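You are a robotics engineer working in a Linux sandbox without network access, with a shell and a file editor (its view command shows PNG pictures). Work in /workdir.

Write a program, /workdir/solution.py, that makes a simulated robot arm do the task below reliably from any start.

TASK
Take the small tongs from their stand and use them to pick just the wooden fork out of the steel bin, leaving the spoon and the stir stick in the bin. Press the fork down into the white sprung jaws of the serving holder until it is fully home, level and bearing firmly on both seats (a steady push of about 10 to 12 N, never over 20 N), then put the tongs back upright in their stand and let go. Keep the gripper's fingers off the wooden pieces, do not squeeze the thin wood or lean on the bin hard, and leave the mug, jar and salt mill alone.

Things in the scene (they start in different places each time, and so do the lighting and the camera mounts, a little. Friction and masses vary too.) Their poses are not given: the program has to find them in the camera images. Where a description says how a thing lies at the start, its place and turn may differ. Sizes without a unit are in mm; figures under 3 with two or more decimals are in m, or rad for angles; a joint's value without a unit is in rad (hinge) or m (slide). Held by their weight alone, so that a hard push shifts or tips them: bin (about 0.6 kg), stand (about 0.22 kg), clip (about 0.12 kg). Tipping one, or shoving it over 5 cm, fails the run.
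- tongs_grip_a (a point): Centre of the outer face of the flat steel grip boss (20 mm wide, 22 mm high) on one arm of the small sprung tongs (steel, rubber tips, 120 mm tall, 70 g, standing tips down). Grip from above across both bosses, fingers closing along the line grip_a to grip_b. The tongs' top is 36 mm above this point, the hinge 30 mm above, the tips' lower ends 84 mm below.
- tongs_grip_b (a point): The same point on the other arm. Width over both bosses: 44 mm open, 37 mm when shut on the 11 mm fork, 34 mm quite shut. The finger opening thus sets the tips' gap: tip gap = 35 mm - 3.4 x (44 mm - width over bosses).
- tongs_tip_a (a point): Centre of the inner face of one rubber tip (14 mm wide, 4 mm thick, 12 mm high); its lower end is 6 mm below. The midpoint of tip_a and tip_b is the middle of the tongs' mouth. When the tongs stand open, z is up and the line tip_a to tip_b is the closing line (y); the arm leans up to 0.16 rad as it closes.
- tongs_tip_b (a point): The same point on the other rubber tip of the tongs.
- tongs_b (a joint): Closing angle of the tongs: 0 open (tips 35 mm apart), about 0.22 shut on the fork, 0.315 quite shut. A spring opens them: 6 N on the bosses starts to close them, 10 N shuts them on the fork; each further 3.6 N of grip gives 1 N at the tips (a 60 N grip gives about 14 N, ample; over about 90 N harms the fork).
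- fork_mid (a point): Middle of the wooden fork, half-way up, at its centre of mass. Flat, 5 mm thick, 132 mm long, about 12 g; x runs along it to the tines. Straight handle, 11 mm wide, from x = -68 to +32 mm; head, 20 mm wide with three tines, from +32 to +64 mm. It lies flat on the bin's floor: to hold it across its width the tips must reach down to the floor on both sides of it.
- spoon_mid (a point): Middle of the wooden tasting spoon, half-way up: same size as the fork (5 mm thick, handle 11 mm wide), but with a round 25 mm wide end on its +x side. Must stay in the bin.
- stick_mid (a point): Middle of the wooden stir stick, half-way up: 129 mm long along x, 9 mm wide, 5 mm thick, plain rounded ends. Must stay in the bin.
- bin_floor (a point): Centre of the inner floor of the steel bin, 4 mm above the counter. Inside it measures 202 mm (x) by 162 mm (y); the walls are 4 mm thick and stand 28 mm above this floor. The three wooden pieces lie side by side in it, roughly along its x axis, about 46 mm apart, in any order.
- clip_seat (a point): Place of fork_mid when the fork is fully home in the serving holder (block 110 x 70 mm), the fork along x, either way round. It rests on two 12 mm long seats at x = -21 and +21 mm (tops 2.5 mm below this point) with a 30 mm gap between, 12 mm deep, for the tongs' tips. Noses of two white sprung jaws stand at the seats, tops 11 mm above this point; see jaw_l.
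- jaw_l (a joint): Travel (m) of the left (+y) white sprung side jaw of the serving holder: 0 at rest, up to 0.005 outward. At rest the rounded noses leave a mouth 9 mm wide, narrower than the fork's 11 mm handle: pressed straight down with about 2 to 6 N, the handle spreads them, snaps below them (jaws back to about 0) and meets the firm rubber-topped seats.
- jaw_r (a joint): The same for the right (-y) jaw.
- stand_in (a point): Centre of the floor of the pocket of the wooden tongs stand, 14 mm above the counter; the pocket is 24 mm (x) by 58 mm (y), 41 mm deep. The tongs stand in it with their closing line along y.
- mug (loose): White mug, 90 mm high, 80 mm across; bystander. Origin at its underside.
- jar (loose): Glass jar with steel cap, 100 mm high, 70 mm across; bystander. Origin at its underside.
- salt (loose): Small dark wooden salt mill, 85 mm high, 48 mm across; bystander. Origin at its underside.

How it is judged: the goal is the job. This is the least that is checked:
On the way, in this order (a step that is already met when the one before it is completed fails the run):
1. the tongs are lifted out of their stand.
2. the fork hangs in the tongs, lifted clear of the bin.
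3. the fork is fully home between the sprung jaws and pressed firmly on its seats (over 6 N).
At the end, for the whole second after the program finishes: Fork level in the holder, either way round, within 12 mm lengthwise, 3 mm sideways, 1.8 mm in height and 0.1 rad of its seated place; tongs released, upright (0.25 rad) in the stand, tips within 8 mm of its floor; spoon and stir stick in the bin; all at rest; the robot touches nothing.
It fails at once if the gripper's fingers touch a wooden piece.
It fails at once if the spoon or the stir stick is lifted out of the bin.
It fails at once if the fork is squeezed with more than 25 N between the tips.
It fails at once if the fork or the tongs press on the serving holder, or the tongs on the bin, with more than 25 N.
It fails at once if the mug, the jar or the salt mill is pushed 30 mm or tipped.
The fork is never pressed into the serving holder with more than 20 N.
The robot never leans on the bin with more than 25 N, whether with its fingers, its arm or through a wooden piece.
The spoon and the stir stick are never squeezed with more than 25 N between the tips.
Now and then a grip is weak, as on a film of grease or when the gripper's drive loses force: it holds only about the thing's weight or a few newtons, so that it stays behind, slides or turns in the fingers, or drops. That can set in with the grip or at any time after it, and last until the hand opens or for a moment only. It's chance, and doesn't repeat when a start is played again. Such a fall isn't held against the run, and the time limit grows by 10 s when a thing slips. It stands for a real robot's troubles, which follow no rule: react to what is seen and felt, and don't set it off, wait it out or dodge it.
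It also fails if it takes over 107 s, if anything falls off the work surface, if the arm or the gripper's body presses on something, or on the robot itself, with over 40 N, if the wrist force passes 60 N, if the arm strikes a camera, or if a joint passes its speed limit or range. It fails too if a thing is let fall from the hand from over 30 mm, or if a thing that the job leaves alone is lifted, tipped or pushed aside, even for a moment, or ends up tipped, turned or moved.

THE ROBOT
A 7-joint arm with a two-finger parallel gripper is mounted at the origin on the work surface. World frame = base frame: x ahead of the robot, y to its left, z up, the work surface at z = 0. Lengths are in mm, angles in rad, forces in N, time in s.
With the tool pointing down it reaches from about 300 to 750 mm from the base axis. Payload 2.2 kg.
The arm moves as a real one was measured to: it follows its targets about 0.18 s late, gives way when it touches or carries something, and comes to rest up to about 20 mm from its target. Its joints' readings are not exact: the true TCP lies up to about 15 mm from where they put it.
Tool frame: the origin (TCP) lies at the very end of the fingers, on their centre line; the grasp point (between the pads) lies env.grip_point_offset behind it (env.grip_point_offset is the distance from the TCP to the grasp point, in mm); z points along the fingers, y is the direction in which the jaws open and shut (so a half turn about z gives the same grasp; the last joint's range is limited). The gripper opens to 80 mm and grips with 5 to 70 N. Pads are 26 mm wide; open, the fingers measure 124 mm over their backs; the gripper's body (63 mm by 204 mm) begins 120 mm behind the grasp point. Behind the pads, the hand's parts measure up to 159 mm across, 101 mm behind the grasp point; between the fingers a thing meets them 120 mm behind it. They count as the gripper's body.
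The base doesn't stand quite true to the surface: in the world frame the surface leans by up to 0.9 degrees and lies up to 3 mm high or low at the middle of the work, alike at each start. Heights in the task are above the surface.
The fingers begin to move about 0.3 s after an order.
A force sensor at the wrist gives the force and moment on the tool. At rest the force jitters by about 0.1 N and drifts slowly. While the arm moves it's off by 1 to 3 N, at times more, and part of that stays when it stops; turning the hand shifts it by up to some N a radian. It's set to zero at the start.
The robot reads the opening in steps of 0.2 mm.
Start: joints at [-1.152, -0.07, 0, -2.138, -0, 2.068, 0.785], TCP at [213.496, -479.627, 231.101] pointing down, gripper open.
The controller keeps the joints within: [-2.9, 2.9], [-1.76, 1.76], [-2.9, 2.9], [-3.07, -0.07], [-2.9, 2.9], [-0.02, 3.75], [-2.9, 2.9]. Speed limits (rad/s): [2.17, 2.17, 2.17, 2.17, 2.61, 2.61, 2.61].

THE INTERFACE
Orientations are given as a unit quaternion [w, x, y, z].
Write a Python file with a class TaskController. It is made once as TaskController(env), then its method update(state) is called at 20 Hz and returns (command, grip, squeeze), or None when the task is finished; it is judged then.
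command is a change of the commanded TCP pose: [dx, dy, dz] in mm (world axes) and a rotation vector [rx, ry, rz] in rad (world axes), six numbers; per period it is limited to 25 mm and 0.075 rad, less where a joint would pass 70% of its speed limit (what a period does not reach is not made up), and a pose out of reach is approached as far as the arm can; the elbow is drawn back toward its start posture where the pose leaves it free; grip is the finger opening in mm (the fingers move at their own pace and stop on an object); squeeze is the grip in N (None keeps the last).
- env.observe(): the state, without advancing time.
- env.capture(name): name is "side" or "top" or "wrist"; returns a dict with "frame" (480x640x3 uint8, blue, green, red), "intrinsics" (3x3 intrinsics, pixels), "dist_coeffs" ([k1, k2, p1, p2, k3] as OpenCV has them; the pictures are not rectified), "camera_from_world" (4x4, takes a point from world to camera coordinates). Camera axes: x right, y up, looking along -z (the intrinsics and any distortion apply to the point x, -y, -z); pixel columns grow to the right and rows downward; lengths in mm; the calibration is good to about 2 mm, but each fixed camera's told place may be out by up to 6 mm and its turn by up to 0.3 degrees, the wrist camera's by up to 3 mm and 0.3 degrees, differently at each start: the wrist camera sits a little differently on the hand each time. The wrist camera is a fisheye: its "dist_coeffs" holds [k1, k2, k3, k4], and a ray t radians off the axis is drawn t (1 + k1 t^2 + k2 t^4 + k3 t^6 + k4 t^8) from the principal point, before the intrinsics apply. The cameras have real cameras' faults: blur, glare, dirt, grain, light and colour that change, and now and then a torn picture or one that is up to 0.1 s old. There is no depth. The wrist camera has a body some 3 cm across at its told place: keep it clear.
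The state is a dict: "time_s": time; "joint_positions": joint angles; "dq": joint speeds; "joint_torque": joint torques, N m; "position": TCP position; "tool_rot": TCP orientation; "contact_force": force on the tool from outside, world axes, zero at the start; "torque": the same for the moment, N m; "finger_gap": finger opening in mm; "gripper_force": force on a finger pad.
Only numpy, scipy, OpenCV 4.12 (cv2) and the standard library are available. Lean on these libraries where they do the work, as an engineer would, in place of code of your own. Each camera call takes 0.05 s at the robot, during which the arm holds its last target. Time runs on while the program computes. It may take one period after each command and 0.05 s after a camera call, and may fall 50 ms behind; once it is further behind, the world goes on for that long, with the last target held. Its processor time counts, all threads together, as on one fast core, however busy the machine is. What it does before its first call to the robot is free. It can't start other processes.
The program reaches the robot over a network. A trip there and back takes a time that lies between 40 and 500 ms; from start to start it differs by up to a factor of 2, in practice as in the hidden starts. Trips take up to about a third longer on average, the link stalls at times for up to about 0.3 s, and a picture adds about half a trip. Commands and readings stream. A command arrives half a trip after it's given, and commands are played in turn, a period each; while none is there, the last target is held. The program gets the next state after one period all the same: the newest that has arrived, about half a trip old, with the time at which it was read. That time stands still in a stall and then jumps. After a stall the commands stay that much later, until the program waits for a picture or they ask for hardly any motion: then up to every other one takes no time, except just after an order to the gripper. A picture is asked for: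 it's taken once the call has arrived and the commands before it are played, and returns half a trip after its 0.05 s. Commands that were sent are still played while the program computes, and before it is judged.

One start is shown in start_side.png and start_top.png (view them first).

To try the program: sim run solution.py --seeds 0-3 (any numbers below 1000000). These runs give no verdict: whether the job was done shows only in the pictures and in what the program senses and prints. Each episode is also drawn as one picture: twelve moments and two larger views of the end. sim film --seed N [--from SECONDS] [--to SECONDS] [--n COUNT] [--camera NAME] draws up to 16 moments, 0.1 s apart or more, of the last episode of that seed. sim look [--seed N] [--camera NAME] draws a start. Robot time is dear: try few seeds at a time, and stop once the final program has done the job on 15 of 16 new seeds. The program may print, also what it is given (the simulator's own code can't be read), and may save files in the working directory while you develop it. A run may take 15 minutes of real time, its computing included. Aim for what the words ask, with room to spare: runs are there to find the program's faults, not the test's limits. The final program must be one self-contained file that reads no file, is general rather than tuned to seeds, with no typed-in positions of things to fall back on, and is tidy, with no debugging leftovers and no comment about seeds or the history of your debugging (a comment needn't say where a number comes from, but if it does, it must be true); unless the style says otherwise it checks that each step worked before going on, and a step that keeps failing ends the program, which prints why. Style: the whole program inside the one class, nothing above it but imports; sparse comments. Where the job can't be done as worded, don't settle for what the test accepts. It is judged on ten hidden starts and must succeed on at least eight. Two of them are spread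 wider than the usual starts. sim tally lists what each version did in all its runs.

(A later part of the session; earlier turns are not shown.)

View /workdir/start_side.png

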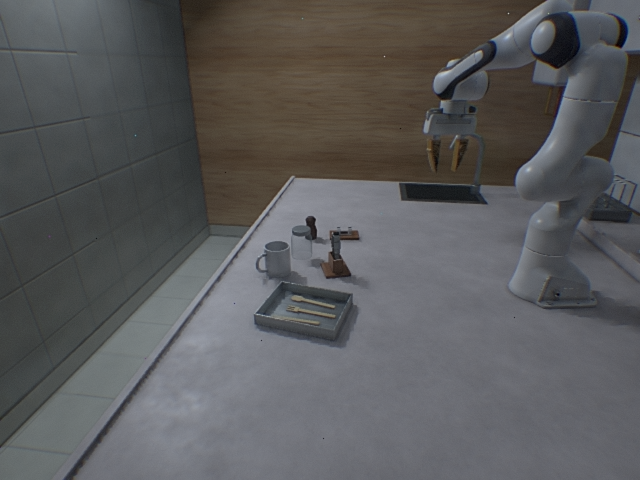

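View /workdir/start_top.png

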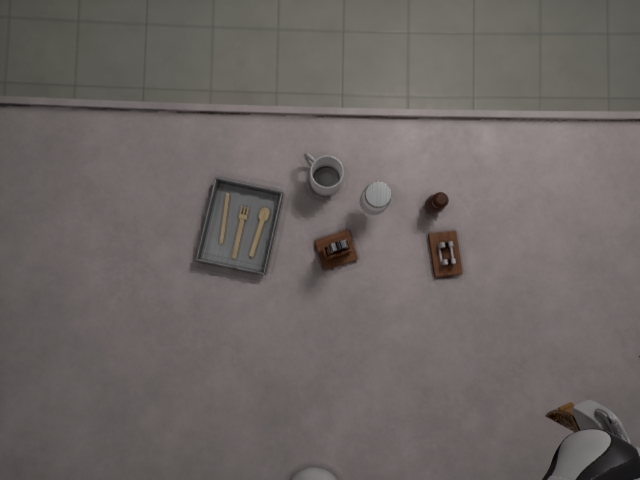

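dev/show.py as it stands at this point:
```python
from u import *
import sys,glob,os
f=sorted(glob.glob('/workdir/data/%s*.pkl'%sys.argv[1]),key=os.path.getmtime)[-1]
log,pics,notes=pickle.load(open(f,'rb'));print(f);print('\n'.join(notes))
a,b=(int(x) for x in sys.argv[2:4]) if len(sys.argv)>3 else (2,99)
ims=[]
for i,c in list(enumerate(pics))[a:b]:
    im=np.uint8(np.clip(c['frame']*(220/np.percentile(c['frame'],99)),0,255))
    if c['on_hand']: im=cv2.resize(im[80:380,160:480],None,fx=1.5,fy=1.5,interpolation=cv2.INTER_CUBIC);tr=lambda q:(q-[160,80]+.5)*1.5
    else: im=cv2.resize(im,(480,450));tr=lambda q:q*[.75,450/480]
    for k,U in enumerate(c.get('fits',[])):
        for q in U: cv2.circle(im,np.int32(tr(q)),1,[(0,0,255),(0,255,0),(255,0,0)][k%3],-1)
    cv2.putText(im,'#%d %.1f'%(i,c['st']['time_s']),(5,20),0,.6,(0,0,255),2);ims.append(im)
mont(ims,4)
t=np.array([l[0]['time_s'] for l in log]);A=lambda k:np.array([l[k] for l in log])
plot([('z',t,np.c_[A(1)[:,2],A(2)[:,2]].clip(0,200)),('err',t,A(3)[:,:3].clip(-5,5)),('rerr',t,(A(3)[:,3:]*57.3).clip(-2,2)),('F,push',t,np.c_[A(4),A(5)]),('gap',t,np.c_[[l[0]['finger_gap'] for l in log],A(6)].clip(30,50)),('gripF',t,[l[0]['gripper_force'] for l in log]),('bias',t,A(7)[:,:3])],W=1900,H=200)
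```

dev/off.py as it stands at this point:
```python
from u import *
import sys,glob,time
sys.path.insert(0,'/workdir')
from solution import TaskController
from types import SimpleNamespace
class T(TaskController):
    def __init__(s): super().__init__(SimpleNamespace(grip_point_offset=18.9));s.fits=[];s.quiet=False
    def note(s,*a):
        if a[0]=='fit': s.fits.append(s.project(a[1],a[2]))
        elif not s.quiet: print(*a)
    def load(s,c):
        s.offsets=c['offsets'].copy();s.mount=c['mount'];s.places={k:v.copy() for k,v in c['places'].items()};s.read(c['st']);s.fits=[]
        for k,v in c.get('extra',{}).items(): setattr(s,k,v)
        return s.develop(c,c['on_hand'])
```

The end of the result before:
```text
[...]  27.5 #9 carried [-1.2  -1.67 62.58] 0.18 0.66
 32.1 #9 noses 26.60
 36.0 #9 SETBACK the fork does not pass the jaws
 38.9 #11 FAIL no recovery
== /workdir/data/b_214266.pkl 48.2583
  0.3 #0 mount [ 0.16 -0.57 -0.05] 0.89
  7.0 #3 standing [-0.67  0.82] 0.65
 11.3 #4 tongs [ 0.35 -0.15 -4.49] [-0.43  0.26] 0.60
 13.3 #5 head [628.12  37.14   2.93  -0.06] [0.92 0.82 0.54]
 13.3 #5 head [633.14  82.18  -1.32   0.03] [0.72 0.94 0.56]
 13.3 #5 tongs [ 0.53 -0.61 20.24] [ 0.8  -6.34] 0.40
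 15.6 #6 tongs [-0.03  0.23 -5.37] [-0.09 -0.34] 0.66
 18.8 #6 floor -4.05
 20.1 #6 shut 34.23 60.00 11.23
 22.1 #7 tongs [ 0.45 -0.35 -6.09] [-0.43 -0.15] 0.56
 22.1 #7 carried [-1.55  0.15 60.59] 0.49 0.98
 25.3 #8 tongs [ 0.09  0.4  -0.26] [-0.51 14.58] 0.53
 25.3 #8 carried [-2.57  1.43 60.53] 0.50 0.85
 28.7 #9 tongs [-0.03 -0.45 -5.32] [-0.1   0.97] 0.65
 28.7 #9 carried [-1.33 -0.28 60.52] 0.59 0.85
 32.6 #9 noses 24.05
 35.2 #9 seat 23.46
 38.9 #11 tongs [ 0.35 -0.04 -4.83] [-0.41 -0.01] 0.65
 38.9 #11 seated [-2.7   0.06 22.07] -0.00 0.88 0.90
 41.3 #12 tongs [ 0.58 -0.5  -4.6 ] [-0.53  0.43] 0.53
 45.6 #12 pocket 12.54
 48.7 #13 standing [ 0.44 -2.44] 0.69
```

```bash
cd /workdir/dev; python3 show.py b_158166
```

View /workdir/m.png

View /workdir/p.png

```text
/workdir/data/b_158166.pkl
  0.2 #0 mount [-0.24 -1.46  0.13] 0.95
  0.6 #1 top holder [ 576. -298.    0.    0.] 0.87
  0.6 #1 top stand [ 579.   -100.      0.     -0.18] 0.80
  0.6 #1 top fork [621.   104.     0.     2.87] 0.87
  4.2 #2 search stand [ 577.   -112.      0.     -0.27] 0.62
  4.2 #2 share 0.97
  4.2 #2 offsets [ 0.   -1.31  0.02  1.14 -0.02  0.3  -0.  ] [ 580.02 -112.61   -1.03   -0.25]
  6.0 #3 locate stand [ 579.44 -108.85   -2.24   -0.25] 1.00 [-0.58  3.75 -1.21 -0.  ]
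  6.0 #3 offsets [ -0.4    4.38 -11.02   6.01  17.89  -8.38  -7.44] [ 576.59 -111.5    -2.76   -0.27]
  6.0 #3 standing [-1.58  1.75] 0.69
 12.2 #4 tongs [ 0.42  0.19 -4.13] [0.73 0.23] 0.65
 14.5 #5 search fork [627.    92.     0.     2.87] 0.93
 14.5 #5 share 0.91
 14.5 #5 head [626.91  92.72   5.37   2.86] [0.93 0.8  0.54]
 14.5 #5 share 0.41
 14.5 #5 search fork [637.   130.     0.     6.01] 0.84
 14.5 #5 share 0.74
 14.5 #5 head [636.33 129.87   2.09   6.04] [0.74 0.95 0.59]
 14.5 #5 share 0.48
 14.5 #5 search fork [629.   180.     0.     2.96] 0.82
 14.5 #5 share 0.08
 14.5 #5 share 0.38
 14.5 #5 search fork [705.    70.     0.     6.01] 0.51
 14.5 #5 share 0.47
 14.5 #5 share 0.17
 14.5 #5 offsets [ -0.37   6.34 -10.82   4.54  17.69  -8.33  -7.37] [625.35  92.61   3.01   2.86]
 14.5 #5 tongs [ 0.17 -0.95 -1.78] [0.24 9.6 ] 0.58
 16.7 #6 locate fork [625.32  93.52   2.89   2.86] 0.90 [-0.03  0.92 -0.13  0.  ]
 16.7 #6 offsets [ -0.28   6.31 -10.61   5.39  18.51  -6.84 -11.34] [626.51  94.04   3.96   2.87]
 16.7 #6 tongs [-0.05  0.18 -4.  ] [ 0.8  -0.11] 0.65
 19.6 #6 floor -4.66
 20.9 #6 shut 34.23 60.00 11.23
 22.8 #7 tongs [-0.49 -0.21 -5.97] [0.74 0.77] 0.61
 22.8 #7 carried [-2.16 -1.31 60.1 ] 180.01 0.95
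 26.6 #8 search holder [ 570. -310.    0.    0.] 0.75
 26.6 #8 share 0.97
 26.6 #8 offsets [ -0.28   5.72 -10.72   5.77  18.61  -6.89 -11.26] [ 569.91 -309.93   -1.35   -0.01]
 26.6 #8 tongs [-0.48 -0.83 -4.89] [0.57 1.48] 0.68
 26.6 #8 carried [-0.45 -1.76 60.08] 180.27 0.62
 28.4 #9 locate holder [ 569.89 -309.45   -1.55   -0.01] 0.98 [-0.02  0.48 -0.2   0.  ]
 28.4 #9 offsets [ -0.28   4.37 -11.27   4.21  18.38  -7.9  -13.94] [ 568.94 -309.44   -1.29   -0.01]
 28.4 #9 tongs [-0.64 -0.18 -5.71] [0.63 1.15] 0.65
 28.4 #9 carried [-2.15 -0.88 60.1 ] 180.63 0.57
 33.5 #9 noses 26.71
 37.0 #9 SETBACK the fork does not pass the jaws
 40.1 #11 FAIL no recovery
```

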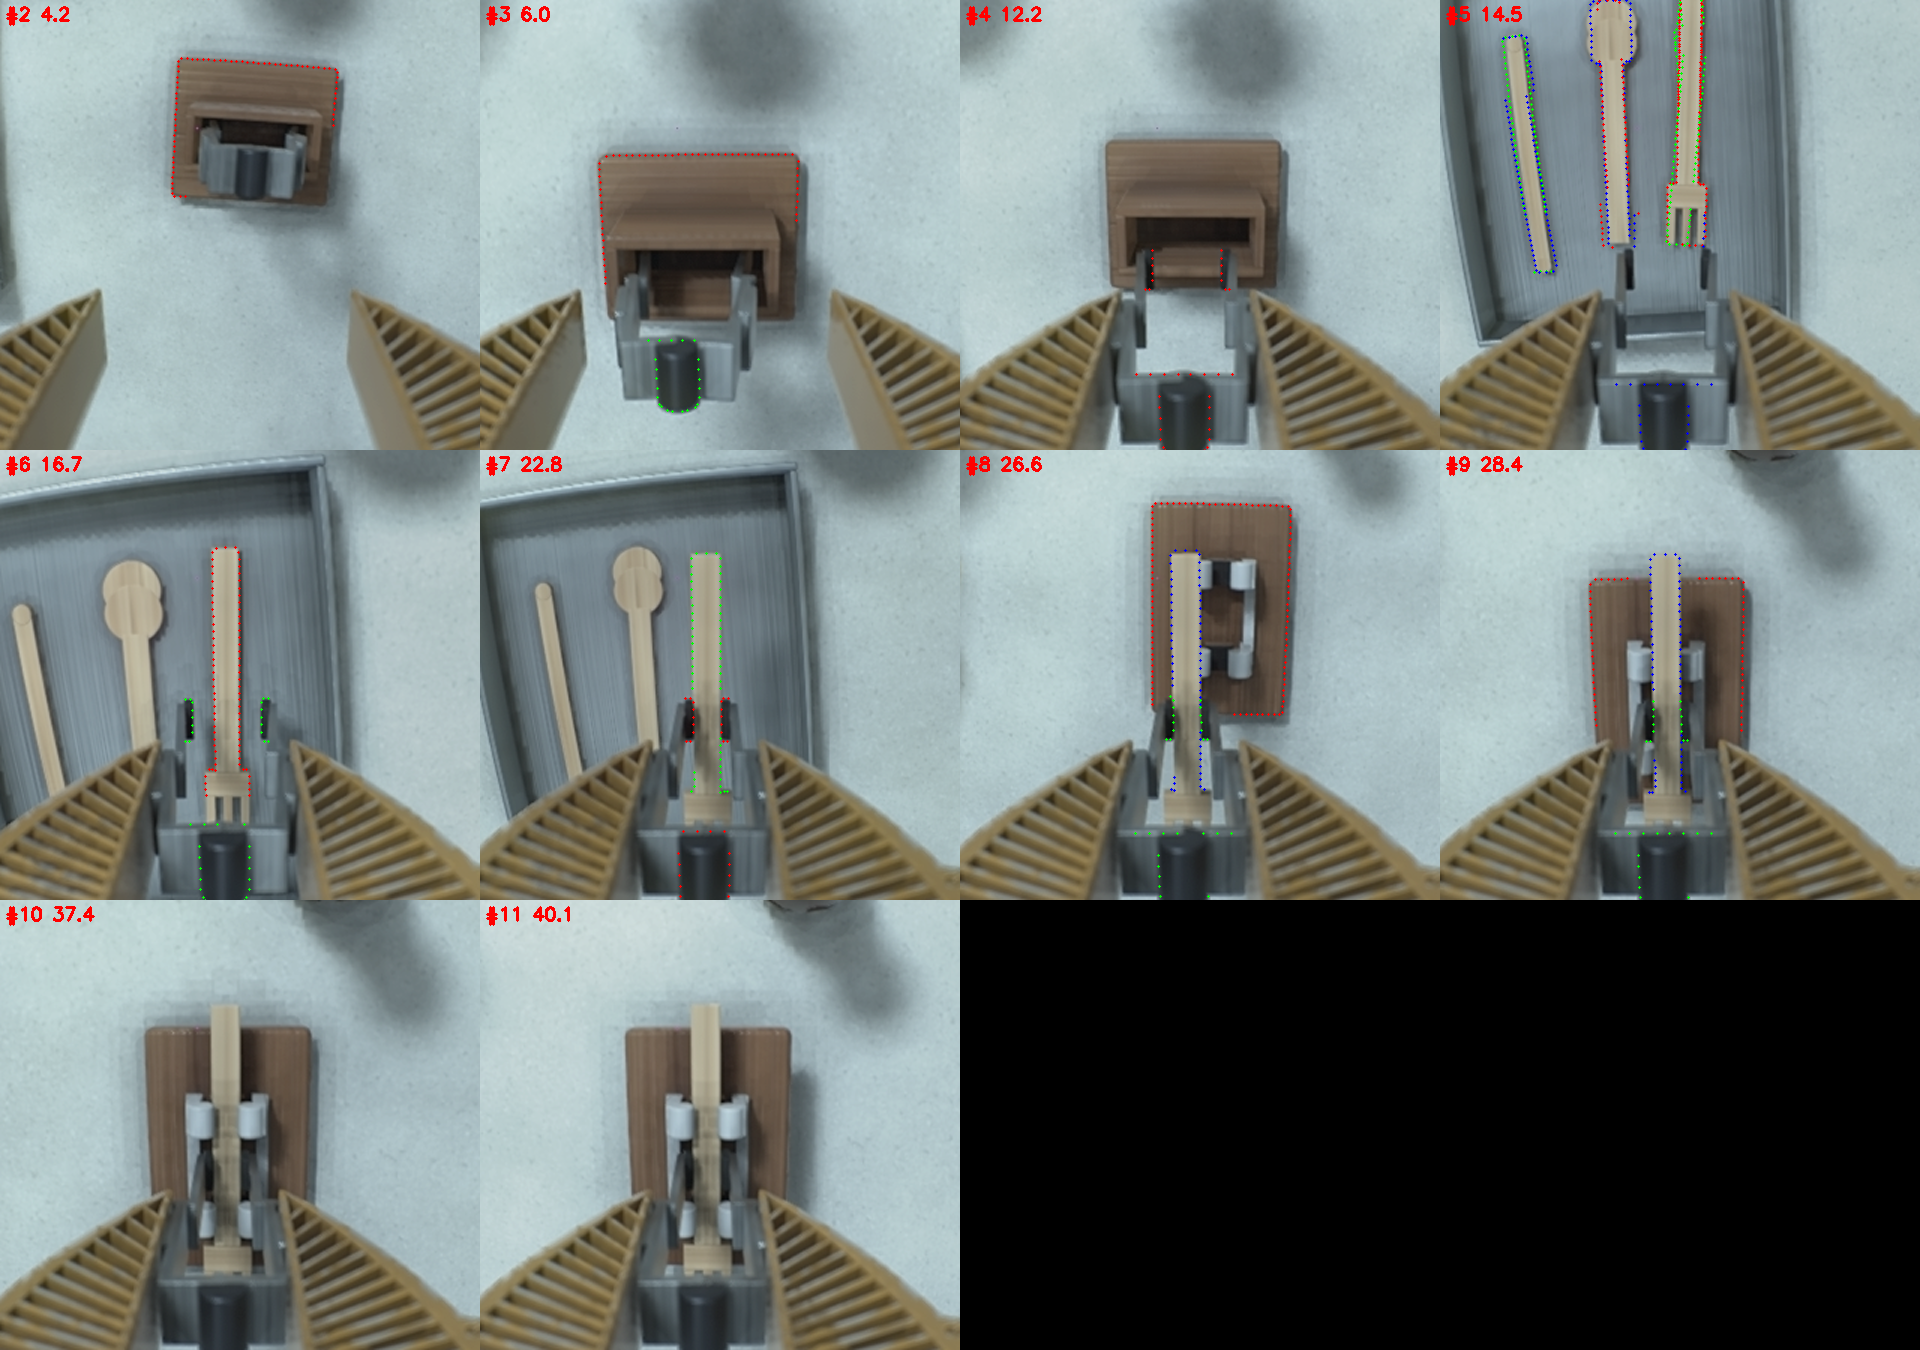

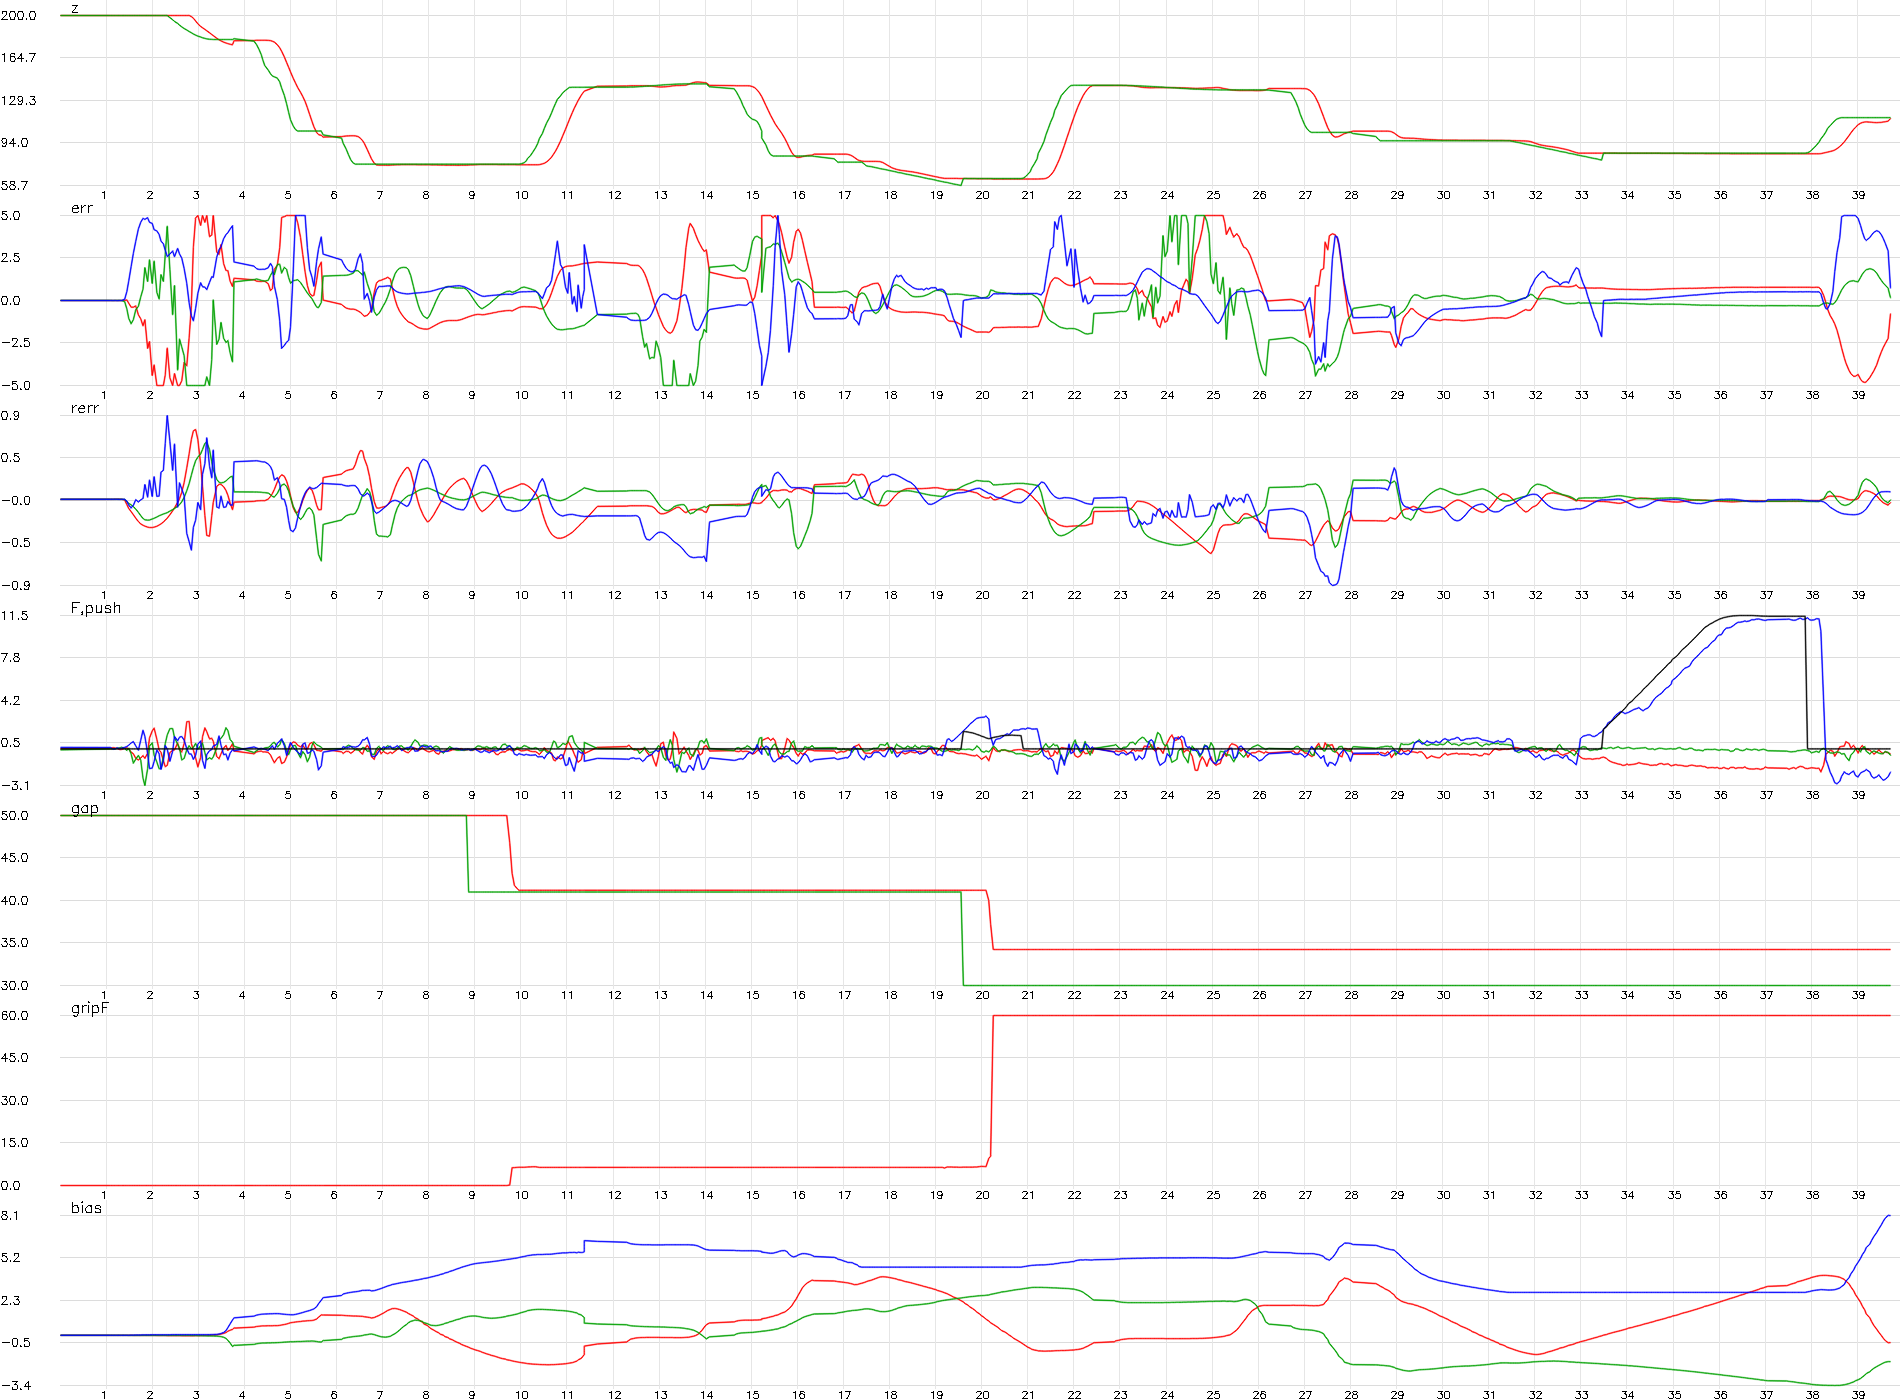

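```bash
cd /workdir/dev; cat > t2.py <<'E'
from off import *
ims=[]
for f in sorted(glob.glob('../data/b_*')):
    log,pics,notes=pickle.load(open(f,'rb'));print(f,[n for n in notes if 'offsets' in n][-1])
    for i in (4,5,6,7,8,9,11,12):
        c=pics[min(i,len(pics)-1)];ims.append(zoom(c,315,315,80,3)[:,120:360])
mont(ims[:32],8);mont(ims[32:],8,'../p.png')
E
python3 t2.py
```

View /workdir/m.png

View /workdir/p.png

```text
../data/b_147056.pkl  47.7 #13 offsets [ -0.5   -0.38  -8.72   0.61  20.73  -4.16 -13.4 ] [491.65  17.07  -0.92   0.29]
../data/b_158166.pkl  28.4 #9 offsets [ -0.28   4.37 -11.27   4.21  18.38  -7.9  -13.94] [ 568.94 -309.44   -1.29   -0.01]
../data/b_176175.pkl  46.6 #13 offsets [  2.09  10.75 -11.54   8.58   2.08 -14.94 -13.88] [452.1   39.86  -5.76  -0.34]
../data/b_188313.pkl  45.8 #13 offsets [  0.4  -15.12 -10.43  -3.98  41.55  -4.42  -0.09] [525.44 -60.08   2.89  -0.36]
../data/b_196363.pkl  27.5 #9 offsets [  0.04   3.15 -10.11   1.77  13.71  -6.55 -12.04] [ 556.73 -204.28   -0.92    0.31]
../data/b_214266.pkl  48.7 #13 offsets [  0.74  10.33  -7.84   2.11   9.48  -9.7  -23.14] [ 608.04 -124.38   -5.07   -0.36]
```

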